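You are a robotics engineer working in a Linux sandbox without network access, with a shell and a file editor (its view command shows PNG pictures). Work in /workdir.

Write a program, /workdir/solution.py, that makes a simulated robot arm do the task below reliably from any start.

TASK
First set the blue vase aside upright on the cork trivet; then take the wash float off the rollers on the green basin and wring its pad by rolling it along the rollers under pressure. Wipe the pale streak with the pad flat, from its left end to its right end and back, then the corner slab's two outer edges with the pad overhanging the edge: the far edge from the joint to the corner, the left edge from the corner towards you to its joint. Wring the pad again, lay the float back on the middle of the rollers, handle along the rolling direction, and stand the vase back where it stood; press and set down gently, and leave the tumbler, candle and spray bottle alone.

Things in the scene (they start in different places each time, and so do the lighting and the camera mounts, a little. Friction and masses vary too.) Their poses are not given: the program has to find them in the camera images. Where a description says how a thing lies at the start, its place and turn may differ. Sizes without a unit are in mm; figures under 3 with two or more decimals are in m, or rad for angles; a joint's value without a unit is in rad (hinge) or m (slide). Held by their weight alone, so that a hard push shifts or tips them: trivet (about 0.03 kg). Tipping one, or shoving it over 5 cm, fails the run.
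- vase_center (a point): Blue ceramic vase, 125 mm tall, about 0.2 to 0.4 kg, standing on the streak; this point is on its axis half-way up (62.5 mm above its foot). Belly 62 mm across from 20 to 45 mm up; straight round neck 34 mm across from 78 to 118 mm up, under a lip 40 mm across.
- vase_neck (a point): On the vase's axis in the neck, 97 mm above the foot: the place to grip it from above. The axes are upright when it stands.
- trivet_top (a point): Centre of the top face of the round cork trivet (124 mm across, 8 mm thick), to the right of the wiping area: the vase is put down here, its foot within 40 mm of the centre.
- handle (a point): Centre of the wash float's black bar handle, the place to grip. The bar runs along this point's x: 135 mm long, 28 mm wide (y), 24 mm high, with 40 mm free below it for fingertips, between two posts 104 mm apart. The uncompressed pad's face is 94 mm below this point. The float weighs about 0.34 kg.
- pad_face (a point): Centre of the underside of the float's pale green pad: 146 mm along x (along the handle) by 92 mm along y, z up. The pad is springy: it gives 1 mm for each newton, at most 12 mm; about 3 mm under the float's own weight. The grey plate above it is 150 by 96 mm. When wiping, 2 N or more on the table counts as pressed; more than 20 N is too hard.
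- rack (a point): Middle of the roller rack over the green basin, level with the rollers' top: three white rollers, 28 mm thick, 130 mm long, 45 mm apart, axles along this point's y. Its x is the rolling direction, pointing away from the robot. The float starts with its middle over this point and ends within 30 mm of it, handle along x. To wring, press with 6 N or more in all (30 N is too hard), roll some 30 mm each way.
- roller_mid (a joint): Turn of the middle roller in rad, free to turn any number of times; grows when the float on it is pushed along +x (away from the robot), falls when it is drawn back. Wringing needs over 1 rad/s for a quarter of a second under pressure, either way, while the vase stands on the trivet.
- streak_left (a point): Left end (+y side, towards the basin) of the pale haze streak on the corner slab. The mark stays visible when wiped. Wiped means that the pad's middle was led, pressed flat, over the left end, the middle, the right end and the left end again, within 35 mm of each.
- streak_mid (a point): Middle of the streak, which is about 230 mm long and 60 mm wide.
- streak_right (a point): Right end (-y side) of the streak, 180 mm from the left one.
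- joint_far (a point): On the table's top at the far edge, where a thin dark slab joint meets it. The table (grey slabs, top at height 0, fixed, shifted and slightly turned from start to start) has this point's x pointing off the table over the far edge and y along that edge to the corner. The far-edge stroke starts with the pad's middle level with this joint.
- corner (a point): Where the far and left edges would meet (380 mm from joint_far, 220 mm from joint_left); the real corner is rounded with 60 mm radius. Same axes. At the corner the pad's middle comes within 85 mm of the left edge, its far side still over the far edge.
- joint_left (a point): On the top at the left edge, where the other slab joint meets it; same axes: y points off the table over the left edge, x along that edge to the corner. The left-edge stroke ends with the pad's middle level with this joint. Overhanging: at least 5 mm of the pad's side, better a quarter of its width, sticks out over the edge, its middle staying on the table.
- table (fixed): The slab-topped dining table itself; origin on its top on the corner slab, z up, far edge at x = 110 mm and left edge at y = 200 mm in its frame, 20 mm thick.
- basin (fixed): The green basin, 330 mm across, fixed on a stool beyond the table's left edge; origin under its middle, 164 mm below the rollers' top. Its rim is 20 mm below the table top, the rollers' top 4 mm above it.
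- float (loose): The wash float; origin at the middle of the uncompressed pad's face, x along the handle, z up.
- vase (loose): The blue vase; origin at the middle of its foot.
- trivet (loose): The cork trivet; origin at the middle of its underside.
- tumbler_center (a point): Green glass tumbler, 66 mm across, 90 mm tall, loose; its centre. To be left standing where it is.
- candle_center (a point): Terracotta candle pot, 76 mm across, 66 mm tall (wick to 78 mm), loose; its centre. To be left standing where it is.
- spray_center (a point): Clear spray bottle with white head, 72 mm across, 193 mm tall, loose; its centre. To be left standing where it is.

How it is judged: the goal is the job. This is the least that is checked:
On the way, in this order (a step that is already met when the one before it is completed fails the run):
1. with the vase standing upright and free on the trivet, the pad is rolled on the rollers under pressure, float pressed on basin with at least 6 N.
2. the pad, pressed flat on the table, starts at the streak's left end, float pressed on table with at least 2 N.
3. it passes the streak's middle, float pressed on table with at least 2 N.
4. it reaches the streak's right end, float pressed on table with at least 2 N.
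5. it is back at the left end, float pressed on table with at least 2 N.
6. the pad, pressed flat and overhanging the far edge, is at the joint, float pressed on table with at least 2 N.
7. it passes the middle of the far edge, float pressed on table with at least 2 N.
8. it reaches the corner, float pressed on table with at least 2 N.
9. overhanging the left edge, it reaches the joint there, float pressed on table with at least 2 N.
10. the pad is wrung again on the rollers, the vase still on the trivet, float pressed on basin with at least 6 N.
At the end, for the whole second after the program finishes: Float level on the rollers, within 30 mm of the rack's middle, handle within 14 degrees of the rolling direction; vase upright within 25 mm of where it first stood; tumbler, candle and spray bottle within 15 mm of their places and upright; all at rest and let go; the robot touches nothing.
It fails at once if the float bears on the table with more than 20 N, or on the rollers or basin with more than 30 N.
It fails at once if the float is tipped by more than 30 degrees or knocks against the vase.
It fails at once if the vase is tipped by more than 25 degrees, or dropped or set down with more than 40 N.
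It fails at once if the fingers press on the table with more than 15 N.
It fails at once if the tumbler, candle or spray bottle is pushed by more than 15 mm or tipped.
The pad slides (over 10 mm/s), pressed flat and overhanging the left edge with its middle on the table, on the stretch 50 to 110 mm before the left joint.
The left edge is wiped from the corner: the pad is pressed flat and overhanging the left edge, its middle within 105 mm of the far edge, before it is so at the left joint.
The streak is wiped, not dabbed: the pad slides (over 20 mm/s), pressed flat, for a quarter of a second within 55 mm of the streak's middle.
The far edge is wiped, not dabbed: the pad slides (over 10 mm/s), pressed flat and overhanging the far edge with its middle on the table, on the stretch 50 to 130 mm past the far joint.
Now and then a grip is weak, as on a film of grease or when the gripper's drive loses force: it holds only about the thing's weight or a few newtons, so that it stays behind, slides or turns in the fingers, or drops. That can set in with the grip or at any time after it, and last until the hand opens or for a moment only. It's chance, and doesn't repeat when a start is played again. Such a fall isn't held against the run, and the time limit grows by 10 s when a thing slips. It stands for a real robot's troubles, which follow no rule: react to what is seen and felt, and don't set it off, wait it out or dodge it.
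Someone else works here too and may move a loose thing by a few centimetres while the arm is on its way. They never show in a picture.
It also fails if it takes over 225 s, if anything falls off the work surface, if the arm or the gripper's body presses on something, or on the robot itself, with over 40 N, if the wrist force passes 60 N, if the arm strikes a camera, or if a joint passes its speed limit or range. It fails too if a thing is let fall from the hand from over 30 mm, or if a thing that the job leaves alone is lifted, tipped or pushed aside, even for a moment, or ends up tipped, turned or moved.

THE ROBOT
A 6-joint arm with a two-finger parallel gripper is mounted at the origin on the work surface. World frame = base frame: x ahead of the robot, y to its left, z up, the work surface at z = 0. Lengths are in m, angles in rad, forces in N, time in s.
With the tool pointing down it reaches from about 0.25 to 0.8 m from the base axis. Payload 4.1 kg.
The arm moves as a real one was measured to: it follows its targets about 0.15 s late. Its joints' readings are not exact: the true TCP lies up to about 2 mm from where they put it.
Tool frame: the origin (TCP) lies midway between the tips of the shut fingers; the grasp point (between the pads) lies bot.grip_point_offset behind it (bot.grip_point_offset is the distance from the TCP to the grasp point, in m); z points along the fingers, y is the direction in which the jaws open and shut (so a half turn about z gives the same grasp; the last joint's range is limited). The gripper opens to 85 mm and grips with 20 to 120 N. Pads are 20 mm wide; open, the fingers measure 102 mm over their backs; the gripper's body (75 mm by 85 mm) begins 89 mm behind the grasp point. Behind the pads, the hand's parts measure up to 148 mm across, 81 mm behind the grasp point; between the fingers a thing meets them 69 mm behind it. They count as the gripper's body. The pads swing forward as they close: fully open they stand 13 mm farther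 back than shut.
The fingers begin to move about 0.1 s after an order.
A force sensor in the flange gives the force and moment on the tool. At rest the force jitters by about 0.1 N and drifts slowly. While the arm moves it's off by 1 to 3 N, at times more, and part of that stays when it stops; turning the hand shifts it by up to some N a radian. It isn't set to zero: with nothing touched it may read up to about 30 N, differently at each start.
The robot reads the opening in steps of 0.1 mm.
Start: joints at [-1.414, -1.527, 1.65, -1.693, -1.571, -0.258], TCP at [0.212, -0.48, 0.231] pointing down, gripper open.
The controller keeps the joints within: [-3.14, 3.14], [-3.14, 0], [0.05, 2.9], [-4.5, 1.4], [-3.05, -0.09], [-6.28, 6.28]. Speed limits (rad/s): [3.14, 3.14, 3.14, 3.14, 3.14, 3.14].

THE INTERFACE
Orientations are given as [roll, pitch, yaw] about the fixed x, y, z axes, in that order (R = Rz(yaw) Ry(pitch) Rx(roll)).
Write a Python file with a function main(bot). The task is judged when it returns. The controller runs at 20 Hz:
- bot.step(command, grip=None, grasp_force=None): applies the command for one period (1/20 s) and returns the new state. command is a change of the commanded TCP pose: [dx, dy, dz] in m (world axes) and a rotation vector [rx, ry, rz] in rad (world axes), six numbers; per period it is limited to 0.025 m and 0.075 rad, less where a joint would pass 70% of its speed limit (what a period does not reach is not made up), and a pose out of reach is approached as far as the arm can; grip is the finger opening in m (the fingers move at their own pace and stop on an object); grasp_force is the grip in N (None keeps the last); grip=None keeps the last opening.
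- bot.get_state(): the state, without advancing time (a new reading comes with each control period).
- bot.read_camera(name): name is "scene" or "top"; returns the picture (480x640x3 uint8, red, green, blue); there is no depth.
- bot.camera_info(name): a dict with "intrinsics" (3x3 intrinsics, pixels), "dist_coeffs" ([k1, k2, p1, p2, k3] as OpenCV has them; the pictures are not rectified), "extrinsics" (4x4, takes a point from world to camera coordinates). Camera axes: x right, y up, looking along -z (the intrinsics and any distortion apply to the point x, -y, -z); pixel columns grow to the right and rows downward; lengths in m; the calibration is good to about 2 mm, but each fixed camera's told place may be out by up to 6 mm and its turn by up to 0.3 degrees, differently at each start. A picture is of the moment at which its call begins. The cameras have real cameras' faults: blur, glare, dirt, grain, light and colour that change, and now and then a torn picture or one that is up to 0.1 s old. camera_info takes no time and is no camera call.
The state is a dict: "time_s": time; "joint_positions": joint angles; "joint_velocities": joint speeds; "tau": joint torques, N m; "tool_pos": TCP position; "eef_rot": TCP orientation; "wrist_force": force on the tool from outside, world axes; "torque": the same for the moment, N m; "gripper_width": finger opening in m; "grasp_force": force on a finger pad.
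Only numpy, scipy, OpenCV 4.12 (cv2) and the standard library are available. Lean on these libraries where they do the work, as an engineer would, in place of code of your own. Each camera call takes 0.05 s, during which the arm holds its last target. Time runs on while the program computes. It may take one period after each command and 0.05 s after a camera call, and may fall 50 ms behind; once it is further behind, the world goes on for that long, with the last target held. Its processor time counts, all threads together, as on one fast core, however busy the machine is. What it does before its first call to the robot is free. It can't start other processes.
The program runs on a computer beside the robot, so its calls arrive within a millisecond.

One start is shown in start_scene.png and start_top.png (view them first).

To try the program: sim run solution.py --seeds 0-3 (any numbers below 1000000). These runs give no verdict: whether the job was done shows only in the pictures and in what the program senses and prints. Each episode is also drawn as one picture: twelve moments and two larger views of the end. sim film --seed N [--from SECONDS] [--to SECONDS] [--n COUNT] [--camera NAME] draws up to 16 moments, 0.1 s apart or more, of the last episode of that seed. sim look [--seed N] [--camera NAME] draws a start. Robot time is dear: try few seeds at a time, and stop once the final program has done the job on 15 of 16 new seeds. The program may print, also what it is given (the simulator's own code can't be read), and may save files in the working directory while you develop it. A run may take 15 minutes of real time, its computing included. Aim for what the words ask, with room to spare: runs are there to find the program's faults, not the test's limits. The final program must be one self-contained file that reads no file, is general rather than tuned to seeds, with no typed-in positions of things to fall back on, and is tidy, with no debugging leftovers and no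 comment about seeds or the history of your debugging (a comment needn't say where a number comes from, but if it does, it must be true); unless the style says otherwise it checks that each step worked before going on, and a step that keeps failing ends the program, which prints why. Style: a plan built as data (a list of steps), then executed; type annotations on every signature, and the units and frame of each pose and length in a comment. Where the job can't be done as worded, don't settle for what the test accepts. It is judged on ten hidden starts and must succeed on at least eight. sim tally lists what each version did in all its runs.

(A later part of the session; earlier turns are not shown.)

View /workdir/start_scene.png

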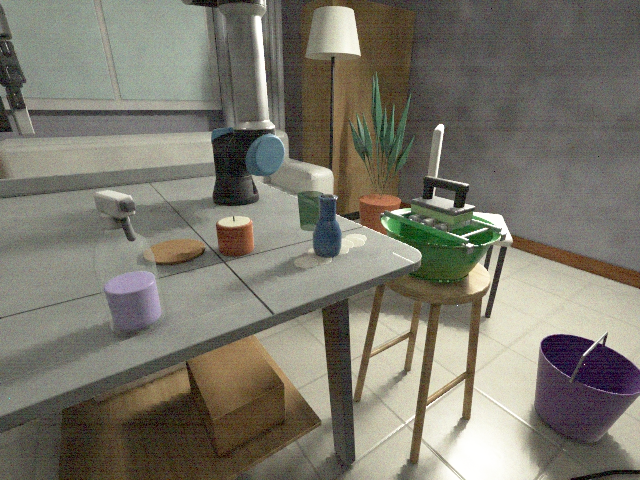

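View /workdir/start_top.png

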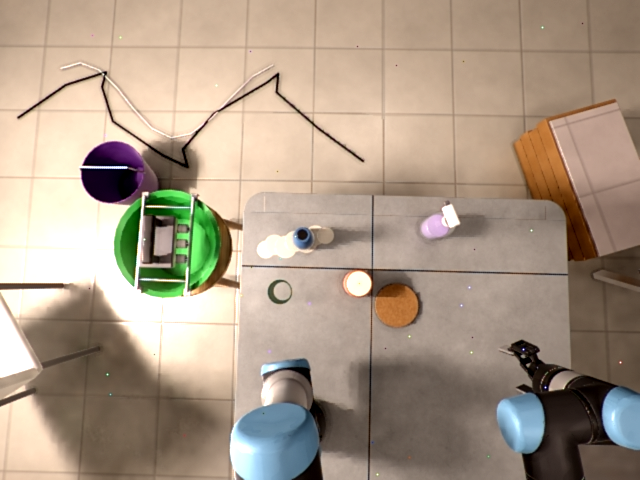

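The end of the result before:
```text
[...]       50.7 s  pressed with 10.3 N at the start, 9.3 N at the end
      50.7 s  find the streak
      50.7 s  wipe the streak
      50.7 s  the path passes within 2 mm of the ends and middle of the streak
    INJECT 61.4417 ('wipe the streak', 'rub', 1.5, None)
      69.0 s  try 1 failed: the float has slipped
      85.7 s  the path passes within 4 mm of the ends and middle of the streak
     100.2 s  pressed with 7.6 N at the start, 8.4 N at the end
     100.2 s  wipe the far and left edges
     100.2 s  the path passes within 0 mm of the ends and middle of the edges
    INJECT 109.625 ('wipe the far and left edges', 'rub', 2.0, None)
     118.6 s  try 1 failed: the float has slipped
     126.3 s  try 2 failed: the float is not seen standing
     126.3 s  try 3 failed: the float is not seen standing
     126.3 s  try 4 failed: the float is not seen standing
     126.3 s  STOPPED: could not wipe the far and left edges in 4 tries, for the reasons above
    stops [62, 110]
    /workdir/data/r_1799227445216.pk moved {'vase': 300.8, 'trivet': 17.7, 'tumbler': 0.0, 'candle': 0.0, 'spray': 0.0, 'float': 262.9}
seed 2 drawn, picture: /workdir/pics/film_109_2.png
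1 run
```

```bash
cd /workdir; PYTHONPATH=dev python3 - <<'E'
from ed import R
R('''            self.check_grip()
            reached''','''            self.check_grip()
            change = self.arm.force()[2] - loaded
            if abs(change) > 2.3:
                raise StepFailed(f"the load on the {self.held} has changed by {change:.1f} N")
            reached''')
E
sim run dev/iA.py --seeds 2
```

```text
seed 2: ran (191.46 s, 8.36 s of it while the program computed)
  peaks (forces smoothed over 0.04 s; joint_speed as a share of its limit): {'wrist_N': 6.43, 'joint_speed': 0.55}; upsets: ['trivet was moved 19 mm at 19.0 s']
  printed:
       0.0 s  survey the scene
       7.4 s  set the vase on the trivet
      20.8 s  the trivet has been moved by 20 mm
      29.1 s  the vase stands 5 mm from its place
      29.1 s  wring the pad
      50.4 s  pressed with 10.3 N at the start, 9.7 N at the end
      50.4 s  find the streak
      50.4 s  wipe the streak
      50.4 s  the path passes within 2 mm of the ends and middle of the streak
    INJECT 61.1583 ('wipe the streak', 'rub', 1.5, None)
      62.2 s  try 1 failed: the load on the float has changed by -4.4 N
      77.8 s  the path passes within 2 mm of the ends and middle of the streak
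      93.4 s  pressed with 7.8 N at the start, 8.1 N at the end
      93.4 s  wipe the far and left edges
      93.4 s  the path passes within 0 mm of the ends and middle of the edges
    INJECT 102.775 ('wipe the far and left edges', 'rub', 2.0, None)
     103.8 s  try 1 failed: the load on the float has changed by -4.0 N
     119.8 s  the path passes within 0 mm of the ends and middle of the edges
     136.3 s  pressed with 7.2 N at the start, 8.1 N at the end
     136.3 s  wring the pad again
     148.6 s  pressed with 10.0 N at the start, 9.7 N at the end
     148.6 s  lay the float on the rollers
     157.3 s  the float stands 1 mm from its place
     157.3 s  stand the vase where it stood
     163.0 s  the vase has been moved by 11 mm
     163.0 s  try 1 failed: the vase is no longer between the fingers
     171.9 s  the vase has been moved by 10 mm
     171.9 s  try 2 failed: the vase is no longer between the fingers
     180.8 s  the vase has been moved by 11 mm
     180.8 s  try 3 failed: the vase is no longer between the fingers
     189.8 s  the vase has been moved by 11 mm
     189.8 s  try 4 failed: the vase is no longer between the fingers
     189.8 s  STOPPED: could not stand the vase where it stood in 4 tries, for the reasons above
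    stops [62, 104]
    /workdir/data/r_1799227669155.pk moved {'vase': 291.2, 'trivet': 17.6, 'tumbler': 0.0, 'candle': 0.0, 'spray': 0.5, 'float': 3.6}
seed 2 drawn, picture: /workdir/pics/film_110_2.png
1 run
```

```bash
cd /workdir; cat > /tmp/v.py <<'E'
import sys;sys.path.insert(0,'/workdir/dev')
from rl import *
np.set_printoptions(precision=3,suppress=True)
D=load('7669155');sh=[s for s in D['shots'] if 154<s['t']<167];ims=[]
for s in sh:
    if s['by'] in('glance','inspect'):
        v=V(D,s);p=s['poses']['vase'];q=refine([v],'vase',search([v],MODELS['vase'],p,(.06,.06,0)))
        print(round(s['t'],1),s['by'],s['cam'],p,v.scores(MODELS['vase'],p),(q-p)*1e3,v.scores(MODELS['vase'],q))
        ims.append(crop(v,p[:3]+[0,0,.06],55,[(MODELS['vase'],p,(255,0,0)),(MODELS['vase'],q,(0,255,0))],440))
print(D['clear'])
cv2.imwrite('/tmp/a.png',np.vstack([np.hstack(ims[0:6:2]),np.hstack(ims[1:6:2])]))
E
python3 /tmp/v.py
```

View /tmp/a.png

```text
157.6 inspect top [ 0.405 -0.392  0.008 -0.198] 0.8038956 [0.5 0.  0.  0. ] 0.80393684
157.8 inspect scene [ 0.405 -0.392  0.008 -0.198] 0.2180703 [ 6.805 -1.963  0.     0.   ] 0.34209186
160.8 glance top [ 0.405 -0.392  0.008 -0.198] 0.5823259 [ 3.  -0.5  0.   0. ] 0.6087314
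161.0 glance scene [ 0.405 -0.392  0.008 -0.198] 0.2170664 [ 7.805 -1.963  0.     0.   ] 0.3406157
163.2 glance top [ 0.405 -0.392  0.008 -0.198] 0.25425872 [9.287 4.939 0.    0.   ] 0.6150844
163.3 glance scene [ 0.405 -0.392  0.008 -0.198] 0.20380946 [ 8.305 -1.963  0.     0.   ] 0.34348568
166.5 inspect top [ 0.414 -0.386  0.008 -0.198] 0.3372322 [-8.366 -6.324  0.     0.   ] 0.80328506
166.8 inspect scene [ 0.414 -0.386  0.008 -0.198] 0.035084795 [-1.366 -8.324  0.     0.   ] 0.33918467
{'table': array([0.552, 0.321], dtype=float32), 'rack': array([0.499, 0.262], dtype=float32), 'float': array([0.635, 0.531], dtype=float32), 'vase': array([0.744, 0.588], dtype=float32), 'trivet': array([0.665, 0.358], dtype=float32), 'tumbler': array([0.408, 0.375], dtype=float32), 'candle': array([0.552, 0.522], dtype=float32), 'spray': array([0.368, 0.377], dtype=float32)}
```

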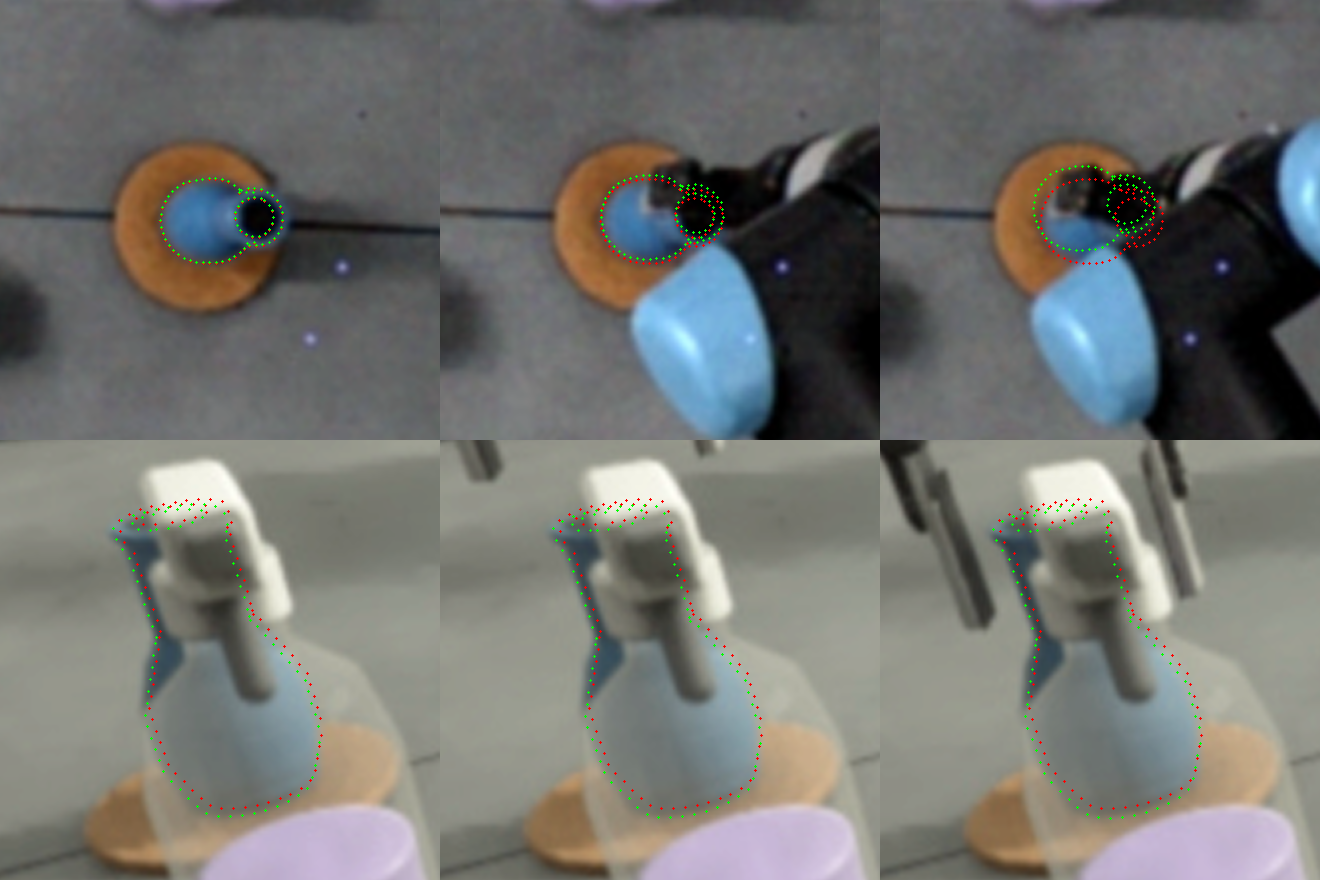

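```bash
cd /workdir; PYTHONPATH=dev python3 - <<'E'
import ed
from ed import R
def between(a,b,new):
    s=ed.s;i=s.index(a);j=s.index(b,i);R(s[i:j],new)
R("self.clear_match: dict[str, Array] = {}  # each thing's score in the two first views",
  "self.first_match: dict[str, dict[Camera, float]] = {}  # each thing's scores at the start\n        self.alarms: list[Array] = []  # poses to which a glance has said that something was moved")
between("        self.poses = {}\n        for name, pose in find_all","        self.vase_home = self.poses",'''        self.poses, self.free_views = find_all(views, slack=1), views
        for name, pose in self.poses.items():
            self.first_match[name] = {view.camera: view.scores(MODELS[name], pose) for view in views}
            if max(self.first_match[name].values()) < LEAST_MATCH:
                raise StepFailed(f"the {name} is not seen")
''')
between("        fits = [(view, view.scores","    def inspect",'''        showing = [view for view in views if view.scores(model, refine([view], name, pose))
                   > max(0.6 * self.first_match[name][view.camera], FAIR_MATCH)]
        return refine(showing, name, pose) if showing else None

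    def glance(self, under_hand: Optional[str] = None) -> list[str]:
        """Look past the arm for loose things that have been moved; their names. The top camera
        cannot judge the thing that is `under_hand`."""
        pairs = list(zip([self.view(self.top), self.view(self.scene)], self.free_views))
        moved = []
        for name in LOOSE:
            old, model = self.poses[name], MODELS[name]
            usable = pairs[1:] if name == under_hand else pairs
            if name == self.held or any(
                    now.scores(model, old) > max(0.85 * before.scores(model, old), 0.18)
                    for now, before in usable):
                continue
            views = [now for now, _ in usable]
            new = self.locate(views, name)
            if new is None or apart(new, old) < 0.008 \\
                    or total_score(views, model, new) < total_score(views, model, old) + 0.12 \\
                    or any(apart(new, alarm) < 0.005 for alarm in self.alarms):  # a refuted one
                continue
            self.report(f"the {name} has been moved by {1000 * apart(new, old):.0f} mm")
            self.poses[name] = new
            self.alarms.append(new)
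            moved.append(name)
        return moved

''')
ed.s=ed.s.replace("if name in self.glance():","if name in self.glance(name):");open('/workdir/solution.py','w').write(ed.s)
E
sed -i 's/clear=j.clear_match/clear={k:list(v.values()) for k,v in j.first_match.items()}/' dev/wrap.py
cat > dev/replay.py <<'E'
from rl import *
from multiprocessing import Pool
def run(a):
    D=load(a);sh=D['shots'];j=Job.__new__(Job);j.top,j.scene=D['C']['top'],D['C']['scene'];j.alarms=[];out=[]
    j.free_views=[V(D,sh[0]),V(D,sh[1])];j.first_match={k:dict(zip((j.top,j.scene),v)) for k,v in D['clear'].items()}
    for k,s in enumerate(sh):
        if s['cam']!='top' or not s['poses']: continue
        if s['by']=='inspect': j.free_views=[V(D,s),V(D,sh[k+1])]
        if s['by']=='glance':
            j.poses={n:p.copy() for n,p in s['poses'].items()};j.held=s['held'];j.view=lambda c:V(D,s if c is j.top else sh[k+1]);j.report=lambda t:out.append(f"{s['t']:.0f} {t}")
            u=None if j.held else min(('vase','float'),key=lambda n:apart(j.poses[n],s['tcp']));j.glance(u)
    return a,out
if __name__=='__main__':
    for r in Pool(4).map(run,[f[-10:-3] for f in fs[2:]]):print(r)
E
export OMP_NUM_THREADS=1 OPENBLAS_NUM_THREADS=1; (cd dev; python3 replay.py)
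mk(){ printf "import sys;sys.path.insert(0,'/workdir/dev')\nimport inject\nmain=inject.make($2)\n" > dev/$1.py; }
mk iA "[('wipe the streak','carry',1.3,0.15),('stand the vase where it stood','carry',0.75,None)]"
sim run dev/iA.py --seeds 2
```

```text
('4279666', [])
('4555066', ['65 the vase has been moved by 9 mm'])
('4569013', ['22 the trivet has been moved by 20 mm'])
('4569143', [])
('4588081', [])
('6759595', ['24 the trivet has been moved by 24 mm'])
('6768018', [])
('6770253', [])
('6772210', ['23 the trivet has been moved by 16 mm'])
('6965195', [])
('7445216', ['21 the trivet has been moved by 20 mm'])
('7669155', ['21 the trivet has been moved by 21 mm'])
seed 2: stopped at 225.01 s: out of time (225.01 s, 7.79 s of it while the program computed)
  peaks (forces smoothed over 0.04 s; joint_speed as a share of its limit): {'wrist_N': 27.4, 'joint_speed': 0.4}; upsets: ['trivet was moved 19 mm at 19.1 s']
  printed:
       0.0 s  survey the scene
       7.4 s  set the vase on the trivet
      21.0 s  the trivet has been moved by 20 mm
      29.3 s  the vase stands 7 mm from its place
      29.3 s  wring the pad
      50.6 s  pressed with 10.5 N at the start, 9.6 N at the end
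      50.6 s  find the streak
      50.6 s  wipe the streak
      50.6 s  the path passes within 2 mm of the ends and middle of the streak
    INJECT 53.4083 ('wipe the streak', 'carry', 1.3, 0.15)
      54.3 s  try 1 failed: the float has slipped
      71.2 s  the path passes within 2 mm of the ends and middle of the streak
      86.6 s  pressed with 7.3 N at the start, 7.1 N at the end
      86.6 s  wipe the far and left edges
      86.6 s  the path passes within 0 mm of the ends and middle of the edges
     104.9 s  pressed with 6.9 N at the start, 7.4 N at the end
     104.9 s  wring the pad again
     117.3 s  pressed with 9.7 N at the start, 9.1 N at the end
     117.3 s  lay the float on the rollers
     126.0 s  the float stands 3 mm from its place
     126.0 s  stand the vase where it stood
    INJECT 135.0667 ('stand the vase where it stood', 'carry', 0.75, None)
     135.6 s  try 1 failed: the vase has slipped
     153.2 s  try 2 failed: the fingers closed to 42 mm on the vase
seed 2 drawn, picture: /workdir/pics/film_111_2.png
1 run
```

```bash
cd /workdir && cat -n solution.py | sed -n 1,520p
```

```bash
cd /workdir && cat -n solution.py | sed -n 521,1100p
```

```bash
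cd /workdir && cat dev/inject.py dev/iA.py dev/wrap.py dev/ed.py; sim film --seed 2 --from 134 --to 160
```

```text
     1	"""Set a vase aside, wipe a streak and two table edges with a wash float, and put all back.
     2	
     3	Units are m, rad, N and s. A pose is [x, y, z, yaw] of an upright thing's origin, or of the TCP
     4	with the tool pointing down, in the world (robot base) frame unless a comment says otherwise.
     5	The job is the list PLAN at the end of the file.
     6	"""
     7	import itertools
     8	from collections import deque
     9	from dataclasses import dataclass, replace
    10	from typing import Any, Callable, Optional, Sequence
    11	
    12	import cv2
    13	import numpy as np
    14	from scipy import ndimage, optimize, sparse
    15	from scipy.sparse import csgraph
    16	from scipy.spatial.transform import Rotation
    17	
    18	Array = np.ndarray
    19	cv2.setNumThreads(1)
    20	
    21	
    22	class StepFailed(Exception):
    23	    """A step did not work; the message says why."""
    24	
    25	
    26	# ------------------------------------------------------------------ geometry
    27	
    28	X, Y, Z, YAW = np.eye(4)  # unit changes of a pose
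    29	
    30	
    31	def turned(points: Any, yaw: Any) -> Array:
    32	    """Points (..., 2 or 3) turned about z by yaw [rad]."""
    33	    x, y, *z = np.moveaxis(np.asarray(points, float), -1, 0)
    34	    cos, sin = np.cos(yaw), np.sin(yaw)
    35	    return np.stack(np.broadcast_arrays(cos * x - sin * y, sin * x + cos * y, *z), -1)
    36	
    37	
    38	def to_world(pose: Array, points: Any) -> Array:
    39	    """Points (..., 2 or 3) [m] of the pose's own frame, in the world frame."""
    40	    return turned(points, pose[3]) + pose[:np.shape(points)[-1]]
    41	
    42	
    43	def to_local(pose: Array, points: Array) -> Array:
    44	    """World points (..., 2 or 3) [m], in the pose's own frame."""
    45	    return turned(points - pose[:points.shape[-1]], -pose[3])
    46	
    47	
    48	def apart(first: Array, second: Array) -> Any:
    49	    """Horizontal distance [m] between poses."""
    50	    return np.linalg.norm(first[..., :2] - second[..., :2], axis=-1)
    51	
    52	
    53	def span(reach: float, step: float) -> Array:
    54	    """Evenly spaced values from -reach to reach, zero among them."""
    55	    count = round(reach / step)
    56	    return np.arange(-count, count + 1) * step
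    57	
    58	
    59	def lattice(*axes: Any) -> Array:
    60	    """All combinations of the axes' values, shaped (len, len, ..., number of axes)."""
    61	    return np.stack(np.meshgrid(*axes, indexing="ij"), -1).astype(float)
    62	
    63	
    64	# ------------------------------------------------------------------ what things look like
    65	
    66	# A tint weighs log(red, green, blue) so that a part scores above its surroundings.
    67	Tint = tuple[float, float, float]
    68	BLUE, ORANGE, RED = (-0.6, -0.15, 0.5), (0.5, 0.0, -0.5), (0.5, -0.5, 0.0)
    69	GREEN, PURPLE = (-0.5, 1.0, -0.5), (0.5, -1.0, 0.5)
    70	DARK, PALE, CREAM = (-0.3, -0.4, -0.3), (0.3, 0.4, 0.3), (0.8, 0.5, -0.5)
    71	ANY_COLOUR = (0.0, 0.0, 0.0)
    72	
    73	
    74	@dataclass(frozen=True)
    75	class Part:
    76	    """A convex solid, or a thin line if it has two corners."""
    77	    corners: Array  # (n, 3) [m], in the thing's frame
    78	    tint: Tint
    79	
    80	
    81	Model = Sequence[Part]  # later parts hide earlier ones
    82	
    83	
    84	def lathe(tint: Tint, *rings: tuple[float, float], at: tuple[float, float] = (0, 0)) -> Part:
    85	    """A round part from (height, radius) rings about a vertical axis through `at`; all in m."""
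    86	    angles = np.linspace(0, 2 * np.pi, 32, endpoint=False)
    87	    return Part(np.vstack([turned([r, 0, z], angles) for z, r in rings]) + [*at, 0], tint)
    88	
    89	
    90	def prism(tint: Tint, length: float, *levels: tuple[float, float],
    91	          at: tuple[float, float] = (0, 0)) -> Part:
    92	    """A part of one length (x) with (height, width along y) levels, centred on `at`; all in m."""
    93	    corners = [lattice([-length / 2, length / 2], [-w / 2, w / 2], [z]) for z, w in levels]
    94	    return Part(np.reshape(corners, (-1, 3)) + [*at, 0], tint)
    95	
    96	
    97	def line(tint: Tint, start: Sequence[float], end: Sequence[float]) -> Part:
    98	    """A thin line between two points [m]."""
    99	    return Part(np.array([start, end], float), tint)
   100	
   101	
   102	FAR_EDGE, LEFT_EDGE = 0.110, 0.200  # x and y [m], table frame
   103	LEFT_JOINT, FAR_JOINT = -0.110, -0.180  # x and y [m], table frame
   104	CORNER_RADIUS = 0.060  # [m]
   105	ROLLER_TOP, TRIVET_TOP = 0.004, 0.008  # z [m], world frame
   106	TRIVET_RADIUS, VASE_FOOT_RADIUS = 0.062, 0.022  # [m]
   107	PAD_HALF = np.array([0.073, 0.046])  # half length and half width [m]
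   108	PAD_STIFFNESS = 1000.0  # [N/m]
   109	FLOAT_WEIGHT = 3.3  # [N]
   110	
   111	# All in m in each thing's own frame; the rack's origin is level with the rollers' top, and the
   112	# streak's y runs from its right end to its left.
   113	MODELS: dict[str, Model] = {
   114	    "table": [line(DARK, (LEFT_JOINT, LEFT_EDGE, 0), (LEFT_JOINT, -0.45, 0)),
   115	              line(DARK, (FAR_EDGE, FAR_JOINT, 0), (-0.40, FAR_JOINT, 0))],
   116	    "rack": [lathe(GREEN, (-0.165, 0.095), (-0.022, 0.162)),
   117	             *(line(PURPLE, (-0.14, y, -0.008), (0.14, y, -0.008)) for y in (-0.074, 0.074)),
   118	             *(line(PURPLE, (x, -0.06, -0.016), (x, 0.06, -0.016)) for x in (-0.11, 0.11))],
   119	    "float": [prism(ANY_COLOUR, 0.146, (0.004, 0.092), (0.031, 0.092)),
   120	              prism(PURPLE, 0.150, (0.031, 0.096), (0.042, 0.096)),
   121	              *(prism(DARK, 0.022, (0.042, 0.022), (0.083, 0.022), at=(x, 0))
   122	                for x in (-0.052, 0.052)),
   123	              prism(DARK, 0.132, (0.083, 0.020), (0.088, 0.029), (0.098, 0.029), (0.104, 0.016))],
   124	    "vase": [lathe(BLUE, (0, VASE_FOOT_RADIUS), (0.020, 0.030), (0.045, 0.030), (0.078, 0.017)),
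   125	             lathe(BLUE, (0.078, 0.017), (0.118, 0.017)),
   126	             lathe(BLUE, (0.118, 0.019), (0.125, 0.019)),
   127	             lathe(DARK, (0.125, 0.013))],
   128	    "trivet": [lathe(ORANGE, (0, TRIVET_RADIUS), (TRIVET_TOP, TRIVET_RADIUS))],
   129	    "tumbler": [lathe(GREEN, (0, 0.025), (0.090, 0.033))],
   130	    "candle": [lathe(RED, (0, 0.036), (0.065, 0.039)), lathe(PALE, (0.066, 0.034))],
   131	    "spray": [lathe(PURPLE, (0.007, 0.031), (0.066, 0.031))],  # the liquid in it
   132	    "streak": [lathe(CREAM, (0, radius), at=(x, y)) for x, y, radius in (
   133	        (0, 0.09, 0.026), (0.009, 0.06, 0.030), (-0.006, 0.03, 0.033), (0.006, 0, 0.031),
   134	        (-0.004, -0.03, 0.034), (0.007, -0.06, 0.030), (0, -0.09, 0.025))],
   135	}
   136	ROUND = ("vase", "trivet", "tumbler", "candle", "spray")
   137	LOOSE = (*ROUND, "float")
   138	SPRAY_HEAD = [prism(PALE, 0.057, (0.170, 0.020), (0.193, 0.020), at=(0.0095, 0)),
   139	              prism(DARK, 0.008, (0.176, 0.015), (0.187, 0.015), at=(0.042, 0))]
   140	
   141	# The hand [m, origin at the TCP, z up]: open as seen from above, shut as seen from the side.
   142	KNUCKLES = [prism(DARK, 0.023, (0.100, 0.015), at=(0, y)) for y in (-0.063, 0.063)]
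   143	SHUT_HAND = [prism(PALE, 0.020, (0, 0.017), (0.074, 0.017)),
   144	             prism(PALE, 0.020, (0.039, 0.027), (0.074, 0.027)),
   145	             prism(PALE, 0.030, (0.074, 0.050), (0.116, 0.120), (0.130, 0.120))]
   146	
   147	
   148	# ------------------------------------------------------------------ seeing
   149	
   150	GRID = 0.005  # [m] between the places tried in a search
   151	LEAST_APART = 0.055  # [m] between the axes of two things that stand on the table
   152	LEAST_MATCH = 0.12  # a lower score means that the thing is not seen
   153	FAIR_MATCH = 0.25  # a lower score is not trusted for a measurement
   154	
   155	
   156	class Camera:
   157	    """A fixed camera whose told pose can be corrected."""
   158	
   159	    def __init__(self, info: dict[str, Any]) -> None:
   160	        self.intrinsics = np.asarray(info["intrinsics"], float)
   161	        self.distortion = np.asarray(info["dist_coeffs"], float)
   162	        told = np.diag([1.0, -1, -1, 1]) @ np.asarray(info["extrinsics"], float)  # OpenCV's axes
   163	        self.told_turn = told[:3, :3]
   164	        self.told_place = -told[:3, :3].T @ told[:3, 3]  # [m], world frame
   165	        self.correct(np.zeros(6))
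   166	
   167	    def correct(self, error: Array) -> None:
   168	        """Apply a shift [m, world frame] and a rotation vector [rad, camera frame]."""
   169	        self.place = self.told_place + error[:3]
   170	        self.turn = Rotation.from_rotvec(error[3:]).as_matrix() @ self.told_turn
   171	
   172	    def project(self, points: Array) -> Array:
   173	        """Pixels (..., 2) of world points (..., 3) [m]; cv2.projectPoints without its Jacobian."""
   174	        local = (points - self.place) @ self.turn.T
   175	        x, y = local[..., 0] / local[..., 2], local[..., 1] / local[..., 2]
   176	        k1, k2, p1, p2, k3 = self.distortion
   177	        r2 = x * x + y * y
   178	        scale = 1 + r2 * (k1 + r2 * (k2 + r2 * k3)) + 2 * (p1 * y + p2 * x)
   179	        (fx, _, cx), (_, fy, cy), _ = self.intrinsics
   180	        return np.stack([fx * (x * scale + p2 * r2) + cx, fy * (y * scale + p1 * r2) + cy], -1)
   181	
   182	
   183	@dataclass(frozen=True)
   184	class Outline:
   185	    """Samples along a model's visible outline."""
   186	    points: Array  # (n, 3) [m], in the thing's frame
   187	    normals: Array  # (n, 2) outward, in the picture
   188	    tints: Array  # (n, 3)
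   189	    solid: Array  # (n,) False on thin lines
   190	
   191	
   192	@dataclass(frozen=True)
   193	class View:
   194	    """A picture, as log colours, and the camera that took it."""
   195	    camera: Camera
   196	    image: Array
   197	    half_contrast: float = 0.12  # an edge with this contrast scores one half
   198	
   199	    def change_since(self, earlier: "View") -> "View":
   200	        """A view that is pale where something has come into the picture."""
   201	        change = self.image - earlier.image
   202	        change = np.abs(change - np.median(change[::4, ::4], (0, 1))).mean(-1)
   203	        return View(self.camera, cv2.merge([0.5 * np.tanh(change / 0.25)] * 3))
   204	
   205	    def outline(self, model: Model, pose: Array, count: int) -> Outline:
   206	        """Up to `count` samples of the outline that the model shows at a pose."""
   207	        pixels = [self.camera.project(to_world(pose, p.corners)).astype(np.float32) for p in model]
   208	        orders = [cv2.convexHull(p, returnPoints=False).ravel() for p in pixels]
   209	        hulls = [p[order] for p, order in zip(pixels, orders)]
   210	        spacing = sum(cv2.arcLength(hull, True) for hull in hulls) / count
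   211	        samples = []
   212	        for i, (part, hull, order) in enumerate(zip(model, hulls, orders)):
   213	            sides = np.roll(hull, -1, 0) - hull
   214	            lengths = np.linalg.norm(sides, axis=1)
   215	            ends = np.cumsum(lengths, dtype=float)
   216	            along = np.arange(spacing / 2, ends[-1] - 1e-6, spacing)
   217	            side = np.searchsorted(ends, along)
   218	            rest = ((ends[side] - along) / lengths[side])[:, None]
   219	            corners = part.corners[order]
   220	            points = corners[side] * rest + np.roll(corners, -1, 0)[side] * (1 - rest)
   221	            normals = sides[side][:, ::-1] * [1, -1] / lengths[side, None]
   222	            beside = hull[side] + sides[side] * (1 - rest) + normals
   223	            covers = [hulls[j] for j, other in enumerate(model) if len(other.corners) > 2
   224	                      and (j > i or (j < i and other.tint == part.tint))]
   225	            samples += [(point, normal, part.tint, len(part.corners) > 2)
   226	                        for point, normal, pixel in zip(points, normals, beside.tolist())
   227	                        if all(cv2.pointPolygonTest(cover, pixel, False) < 0 for cover in covers)]
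   228	        return Outline(*map(np.array, zip(*samples)))
   229	
   230	    def match(self, outline: Outline, poses: Array, gap: float) -> Array:
   231	        """How well the picture, sampled `gap` pixels either side of the outline, shows the
   232	        thing at each of the poses (n, 4): 0 for nothing there, towards 1 for a clear match."""
   233	        pixels = self.camera.project(turned(outline.points, poses[:, 3:]) + poses[:, None, :3])
   234	        inside, outside = (
   235	            cv2.remap(self.image, (pixels + offset).astype(np.float32), None, cv2.INTER_LINEAR,
   236	                      borderMode=cv2.BORDER_REPLICATE)
   237	            for offset in (-gap * outline.normals * outline.solid[:, None], gap * outline.normals))
   238	        contrast = np.einsum("pnc,nc->pn", inside - outside, outline.tints.astype(np.float32))
   239	        plain = ~outline.tints.any(1)
   240	        contrast[:, plain] = np.abs(inside[:, plain] - outside[:, plain]).mean(-1)
   241	        return (contrast / (np.abs(contrast) + self.half_contrast)).mean(1)
   242	
   243	    def scores(self, model: Model, poses: Array) -> Array:
   244	        """The match at each of some poses (..., 4) that lie close together."""
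   245	        flat = poses.reshape(-1, 4)
   246	        outline = self.outline(model, flat.mean(0), 240)
   247	        return self.match(outline, flat, 1.3).reshape(poses.shape[:-1])
   248	
   249	
   250	def search(views: Sequence[View], model: Model, centre: Array, reach: Sequence[float],
   251	           slack: int = 1, taken: Sequence[Array] = ()) -> Array:
   252	    """The best-matching pose within reach = (x [m], y [m], yaw [rad]) of a centre pose, along
   253	    the thing's own axes, and not on a `taken` pose. The views may disagree within a window of
   254	    `slack` grid cells."""
   255	    places = lattice(span(reach[0], GRID), span(reach[1], GRID), [0])[:, :, 0]
   256	    tiles = [np.ix_(rows, columns) for rows, columns in itertools.product(
   257	        *(np.array_split(np.arange(size), size // 30 + 1) for size in places.shape[:2]))]
   258	    radius = max(np.abs(part.corners[:, :2]).max() for part in model)
   259	    best_score, best_pose = -np.inf, centre
   260	    for yaw in centre[3] + span(reach[2], 1.5 * GRID / radius):
   261	        poses = np.insert(turned(places, yaw) + centre[:3], 3, yaw, -1)
   262	        scores = np.zeros((len(views), *places.shape[:2]))
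   263	        for (view, score), tile in itertools.product(zip(views, scores), tiles):
   264	            flat = poses[tile].reshape(-1, 4)
   265	            outline = view.outline(model, flat.mean(0), 40 + 15 * len(model))
   266	            score[tile] = view.match(outline, flat, 2.0).reshape(score[tile].shape)
   267	        total = (ndimage.maximum_filter(scores, (1, slack, slack)) + 0.2 * scores).sum(0)
< truncated lines 268-275 >
...views: Sequence[View], name: str, pose: Array) -> Array:
   276	    """Climb from a nearby pose to the thing's best match, in ever smaller moves."""
   277	    moves = np.array([0.004 * X, 0.004 * Y] + ([] if name in ROUND else [0.02 * YAW]))
   278	    steps = lattice(*[(0, -1, 1)] * len(moves)).reshape(-1, len(moves)) @ moves
   279	    for size, gap in ((1, 2.0), (0.5, 1.3), (0.25, 1.3), (0.125, 1.3)):
   280	        outlines = [view.outline(MODELS[name], pose, 240) for view in views]
   281	        for _ in range(4):
   282	            poses = pose + size * steps
   283	            best = sum(v.match(o, poses, gap) for v, o in zip(views, outlines)).argmax()
   284	            pose = poses[best]
   285	            if best == 0:
   286	                break
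   287	    return pose
   288	
   289	
   290	def total_score(views: Sequence[View], model: Model, pose: Array) -> float:
   291	    """The match at a pose, summed over the views."""
   292	    return float(sum(view.scores(model, pose) for view in views))
   293	
   294	
   295	def find_all(views: Sequence[View], slack: int) -> dict[str, Array]:
   296	    """Poses of the table, the rack and the loose things, each sought wherever it can stand."""
   297	
   298	    def find(name: str, centre: Array, reach: Sequence[float], taken: Sequence[Array] = ()) -> Array:
   299	        return refine(views, name, search(views, MODELS[name], centre, reach, slack, taken))
   300	
   301	    def by_table(x: float, y: float, z: float) -> Array:  # [m], table frame
   302	        return np.append(to_world(table, [x, y, z]), table[3])
   303	
   304	    def find_round(name: str, taken: Sequence[Array]) -> Array:
   305	        table_top = by_table(FAR_EDGE - 0.26, LEFT_EDGE - 0.41, 0), (0.25, 0.40, 0)
   306	        if name != "spray":
   307	            return find(name, *table_top, taken)
   308	        places: list[Array] = []  # the liquid is faint, so the head decides between these
   309	        for _ in range(3):
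   310	            places.append(find(name, *table_top, [*taken, *places]))
   311	        return max((place + yaw * YAW for place in places for yaw in span(np.pi, np.pi / 18)),
   312	                   key=lambda pose: total_score(views, [*MODELS[name], *SPRAY_HEAD], pose))
   313	
   314	    table = find("table", 0.55 * X, (0.15, 0.18, 0.12))  # within the arm's reach, ahead of it
   315	    rack = find("rack", by_table(0, LEFT_EDGE + 0.24, ROLLER_TOP), (0.18, 0.10, 0.40))
   316	    poses = {"table": table, "rack": rack,
   317	             "float": find("float", rack - FLOAT_WEIGHT / PAD_STIFFNESS * Z, (0.04, 0.04, 0.20)),
   318	             **{name: find_round(name, []) for name in ROUND}}
   319	    taken: list[Array] = []  # where two things claim one place, the better match keeps it
   320	    for name in sorted(ROUND, key=lambda name: -total_score(views, MODELS[name], poses[name])):
   321	        if any(apart(poses[name], other) < LEAST_APART for other in taken):
   322	            poses[name] = find_round(name, taken)
   323	        taken.append(poses[name])
   324	    return poses
   325	
   326	
   327	@dataclass(frozen=True)
   328	class Landmark:
   329	    """A point that helps to correct the cameras."""
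   330	    place: Array  # [m], world frame, as first believed
   331	    doubt: Array  # standard deviation of each coordinate [m]
   332	    pixels: dict[Camera, Array]  # where the cameras show it
   333	
   334	
   335	def shared_landmarks(views: Sequence[View], poses: dict[str, Array]) -> list[Landmark]:
   336	    """Points of known height on the things, as each camera shows them by itself."""
   337	    marks = {"table": [(LEFT_JOINT, LEFT_EDGE, 0), (FAR_EDGE, FAR_JOINT, 0),  # [m], own frames
   338	                       (LEFT_JOINT, FAR_JOINT, 0)],
   339	             "trivet": [(0, 0, 0.004)], "vase": [(0, 0, 0.06)], "tumbler": [(0, 0, 0.045)],
   340	             "rack": [(0, 0, -0.03)], "float": [(0, 0, 0.05)]}
   341	    shifts = lattice(span(0.03, 0.002), span(0.03, 0.002), [0], [0]).reshape(-1, 4)
   342	    landmarks = []
   343	    for name, points in marks.items():
   344	        model, near = MODELS[name], poses[name] + shifts
   345	        fits = [refine([view], name, near[view.scores(model, near).argmax()]) for view in views]
   346	        for point in points:
   347	            pixels = {view.camera: view.camera.project(to_world(fit, point))
   348	                      for view, fit in zip(views, fits) if view.scores(model, fit) > FAIR_MATCH}
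   349	            landmarks.append(Landmark(to_world(poses[name], point), np.array([0.1, 0.1, 0.0005]),
   350	                                      pixels))
   351	    return landmarks
   352	
   353	
   354	def hand_landmark(view: View, model: Model, tcp: Array, across: Array) -> Landmark:
   355	    """Where the view shows the hand, sought along two directions (2, 4) about its known pose."""
   356	    poses = tcp + lattice(span(0.016, 0.0005), span(0.016, 0.0005)).reshape(-1, 2) @ across
   357	    scores = view.scores(model, poses)
   358	    if scores.max() < LEAST_MATCH:
   359	        raise StepFailed("the hand is not seen")
   360	    middle = np.vstack([part.corners for part in model]).mean(0)
   361	    pixel = view.camera.project(to_world(poses[scores.argmax()], middle))
   362	    return Landmark(to_world(tcp, middle), np.full(3, 0.0007), {view.camera: pixel})
   363	
   364	
   365	def adjust_cameras(cameras: Sequence[Camera], landmarks: Sequence[Landmark]) -> None:
   366	    """Bundle adjustment: correct the cameras' poses so that they agree on the landmarks."""
   367	    camera_doubt = np.array([0.004] * 3 + [0.003] * 3)  # [m], [rad]
   368	    pixel_doubt = 0.6
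   369	
   370	    def residuals(errors: Array) -> Array:  # errors are in standard deviations
   371	        of_cameras, of_marks = np.split(errors, [6 * len(cameras)])
   372	        for camera, error in zip(cameras, of_cameras.reshape(-1, 6)):
   373	            camera.correct(error * camera_doubt)
   374	        misses = np.concatenate([(camera.project(mark.place + error * mark.doubt) - pixel)
   375	                                 for mark, error in zip(landmarks, of_marks.reshape(-1, 3))
   376	                                 for camera, pixel in mark.pixels.items()]) / pixel_doubt
   377	        return np.append(errors, misses / (1 + (misses / 2) ** 2) ** 0.25)  # eased for outliers
   378	
   379	    start = np.zeros(6 * len(cameras) + 3 * len(landmarks))
   380	    residuals(optimize.least_squares(residuals, start, max_nfev=30).x)
   381	
   382	
   383	# ------------------------------------------------------------------ finding room
   384	
   385	@dataclass(frozen=True)
   386	class Bulk:
   387	    """The room that something takes: an upright box with rounded sides; m, in its own frame."""
   388	    bottom: float
   389	    top: float
   390	    radius: float = 0.0
   391	    half_length: float = 0.0
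   392	    half_width: float = 0.0
   393	    ahead: float = 0.0  # x of its middle; only for obstacles
   394	
   395	
   396	@dataclass(frozen=True)
   397	class Grip:
   398	    """How a thing is held."""
   399	    height: float  # of the grasp point above the thing's origin [m]
   400	    top: float  # of the thing above its origin [m]
   401	    width: float  # that the gripper reads on it [m]; the fingers give under load
   402	    force: float  # [N]
   403	    speed: float  # at which it is carried [m/s]
   404	    hover: float  # z of its origin when it is carried [m]; low, so that a slip does no harm
   405	
   406	
   407	GRIPS = {"vase": Grip(0.097, 0.125, 0.036, 40.0, 0.11, 0.017),
   408	         "float": Grip(0.091, 0.106, 0.024, 80.0, 0.18, 0.022)}
   409	OPENING = 0.070  # of the fingers on their way to a grip [m]
   410	BULKS = {
   411	    "vase": [Bulk(0, 0.125, 0.031)],
   412	    "float": [Bulk(0, 0.042, 0, 0.075, 0.048), Bulk(0.042, 0.150, 0, 0.068, 0.040)],
   413	    "trivet": [Bulk(0, 0.030, TRIVET_RADIUS)],  # taller than it is, so that the float goes round
   414	    "tumbler": [Bulk(0, 0.066, 0.030), Bulk(0.066, 0.090, 0.033)],
   415	    "candle": [Bulk(0, 0.078, 0.038)],
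   416	    "spray": [Bulk(0, 0.130, 0.036),
   417	              *(Bulk(0.130, 0.193, 0.020, ahead=x) for x in (-0.005, 0.015, 0.035))],
   418	}
   419	# The hand's bulks have their origin at the grasp point: its knuckles and body, and open fingers.
   420	HAND = [Bulk(0.060, 0.300, 0, 0.020, 0.074), Bulk(0.080, 0.300, 0, 0.040, 0.045)]
   421	OPEN_FINGERS = Bulk(-0.020, 0.060, 0, 0.012, OPENING / 2 + 0.014)
   422	LEAST_ROOM = 0.003  # [m] that every planned stroke leaves free
   423	
   424	Obstacle = tuple[Array, Bulk]  # a round bulk and its pose
   425	
   426	
   427	def room(poses: Array, bulks: Sequence[Bulk], obstacles: Sequence[Obstacle]) -> Array:
   428	    """Horizontal clearance [m] of the bulks at each of the poses (..., 4), all at one height."""
   429	    least = np.ones(poses.shape[:-1])
   430	    height = poses[..., 2].min()
   431	    for bulk, (pose, other) in itertools.product(bulks, obstacles):
   432	        if height + bulk.bottom < pose[2] + other.top + 0.01 \
   433	                and height + bulk.top > pose[2] + other.bottom:
   434	            offset = np.abs(turned(to_world(pose, [other.ahead, 0]) - poses[..., :2], -poses[..., 3]))
   435	            outside = np.maximum(offset - [bulk.half_length, bulk.half_width], 0)
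   436	            least = np.minimum(least, np.linalg.norm(outside, axis=-1) - bulk.radius - other.radius)
   437	    return least
   438	
   439	
   440	def corridor(course: Array, sideways: Array, turns: Array) -> Array:
   441	    """Poses (station, shift, turn, 4) about a course (n, 4), shifted [m] and turned [rad]."""
   442	    heading = np.gradient(course[:, :2], axis=0)
   443	    normals = turned([0, 1, 0], np.arctan2(heading[:, 1], heading[:, 0])) @ [X, Y, Z]
   444	    return (course[:, None, None] + normals[:, None, None] * sideways[:, None, None]
   445	            + turns[:, None] * YAW)
   446	
   447	
   448	def cheapest_path(poses: Array, cost: Array, to_enter: Array, to_leave: Array) -> Optional[Array]:
   449	    """The cheapest way along a corridor, smoothed, or None. Every pose has a cost per move,
   450	    one to start there and one to end there; infinity forbids."""
   451	    nodes = np.arange(cost.size).reshape(cost.shape)
   452	    entry, exit_ = np.full(cost.size, cost.size), np.full(cost.size, cost.size + 1)
   453	    edges = [(entry, nodes, to_enter + cost), (nodes, exit_, to_leave + cost)]
   454	    for move in itertools.product((0, 1), (-1, 0, 1), (-1, 0, 1)):
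   455	        if any(move):
   456	            here = tuple(slice(max(-m, 0), n - max(m, 0)) for m, n in zip(move, cost.shape))
   457	            there = tuple(slice(max(m, 0), n - max(-m, 0)) for m, n in zip(move, cost.shape))
   458	            edges.append((nodes[here], nodes[there],
   459	                          np.linalg.norm(move) * (cost[here] + cost[there]) / 2))
   460	    tails, heads, weights = (np.concatenate([e[k].ravel() for e in edges]) for k in range(3))
   461	    free = np.isfinite(weights)
   462	    graph = sparse.csr_matrix((weights[free], (tails[free], heads[free])), (cost.size + 2,) * 2)
   463	    _, before = csgraph.dijkstra(graph, indices=entry[0], return_predecessors=True)
   464	    way = [before[exit_[0]]]
   465	    if way[0] < 0:
   466	        return None
   467	    while before[way[-1]] != entry[0]:
   468	        way.append(before[way[-1]])
   469	    path = poses.reshape(-1, 4)[way[::-1]]
   470	    return np.vstack([path[0], ndimage.gaussian_filter1d(path, 1.0, 0, mode="nearest"), path[-1]])
   471	
   472	
   473	def plan_carry(start: Array, goal: Array, bulks: Sequence[Bulk], obstacles: Sequence[Obstacle],
   474	               table: Array) -> Optional[Array]:
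   475	    """A level path of poses from start to goal that keeps well clear of the obstacles and, as far
   476	    as it can, above the table; or None."""
   477	    course = np.linspace(start, goal, 3 + int(max(apart(start, goal) / 0.01,
   478	                                                  abs(goal[3] - start[3]) / 0.13)))
   479	    sideways, turns = span(0.16, 0.008), span(np.pi / 2, np.pi / 24)
   480	    poses = corridor(course, sideways, turns)
   481	    clearance = room(poses, bulks, obstacles)
   482	    cost = 1 + (np.maximum(0.035 - clearance, 0) / 0.012) ** 2 + 3 * (inset(table, poses) < 0.02)
   483	    cost[clearance < LEAST_ROOM / 2] = np.inf
   484	    to_enter, to_leave = np.full((2, *cost.shape), np.inf)
   485	    to_enter[0, len(sideways) // 2, len(turns) // 2] = 0
   486	    to_leave[-1, len(sideways) // 2, len(turns) // 2] = 0
   487	    return cheapest_path(poses, cost, to_enter, to_leave)
   488	
   489	
   490	def plan_stroke(course: Array, leeway: float, bulks: Sequence[Bulk], obstacles: Sequence[Obstacle],
   491	                penalty: Callable[[Array], Array]) -> Array:
   492	    """Float poses that follow a course (n, 4) as closely as the obstacles allow: turned, shifted
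   493	    aside by up to `leeway` [m] or cut short. `penalty` adds a cost to poses that are unwelcome."""
   494	
   495	    def straying(distance: Array) -> Array:  # cost of a distance [m] from the course
   496	        return (distance / 0.03) ** 2 + (np.maximum(distance - 0.016, 0) / 0.012) ** 2
   497	
   498	    sideways, turns = span(leeway, 0.002), span(np.pi / 2, np.pi / 24)
   499	    poses = corridor(course, sideways, turns)
   500	    clearance = room(poses, bulks, obstacles)
   501	    common = (np.maximum(0.018 - clearance, 0) / 0.012) ** 2 + (turns / 2.5) ** 2 + penalty(poses)
   502	    common[clearance < LEAST_ROOM] = np.inf
   503	    to_enter, to_leave = (80 * (common + straying(apart(poses, end))) for end in course[[0, -1]])
   504	    path = cheapest_path(poses, 1 + common + straying(np.abs(sideways))[:, None], to_enter, to_leave)
   505	    if path is None:
   506	        raise StepFailed("there is no room for the pad")
   507	    return path
   508	
   509	
   510	def edge_course(table: Array) -> Array:
   511	    """Float poses from the far joint round the corner to the left joint, with a quarter of the
   512	    pad's width over the edge."""
   513	    radius = CORNER_RADIUS - PAD_HALF[1] / 2  # [m]
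   514	    x, y = FAR_EDGE - CORNER_RADIUS, LEFT_EDGE - CORNER_RADIUS  # of the rounding [m], table frame
   515	    bend = np.linspace(0, np.pi / 2, 13)
   516	    places = np.vstack([np.linspace([x + radius, FAR_JOINT], [x + radius, y], 65)[:-1],
   517	                        turned([radius, 0], bend) + [x, y],
   518	                        np.linspace([x, y + radius], [LEFT_JOINT, y + radius], 33)[1:]])
   519	    yaws = np.pad(bend, (64, 32), "edge") - np.pi / 2 + table[3]
   520	    return np.column_stack([to_world(table, places), np.zeros(len(yaws)), yaws])
```

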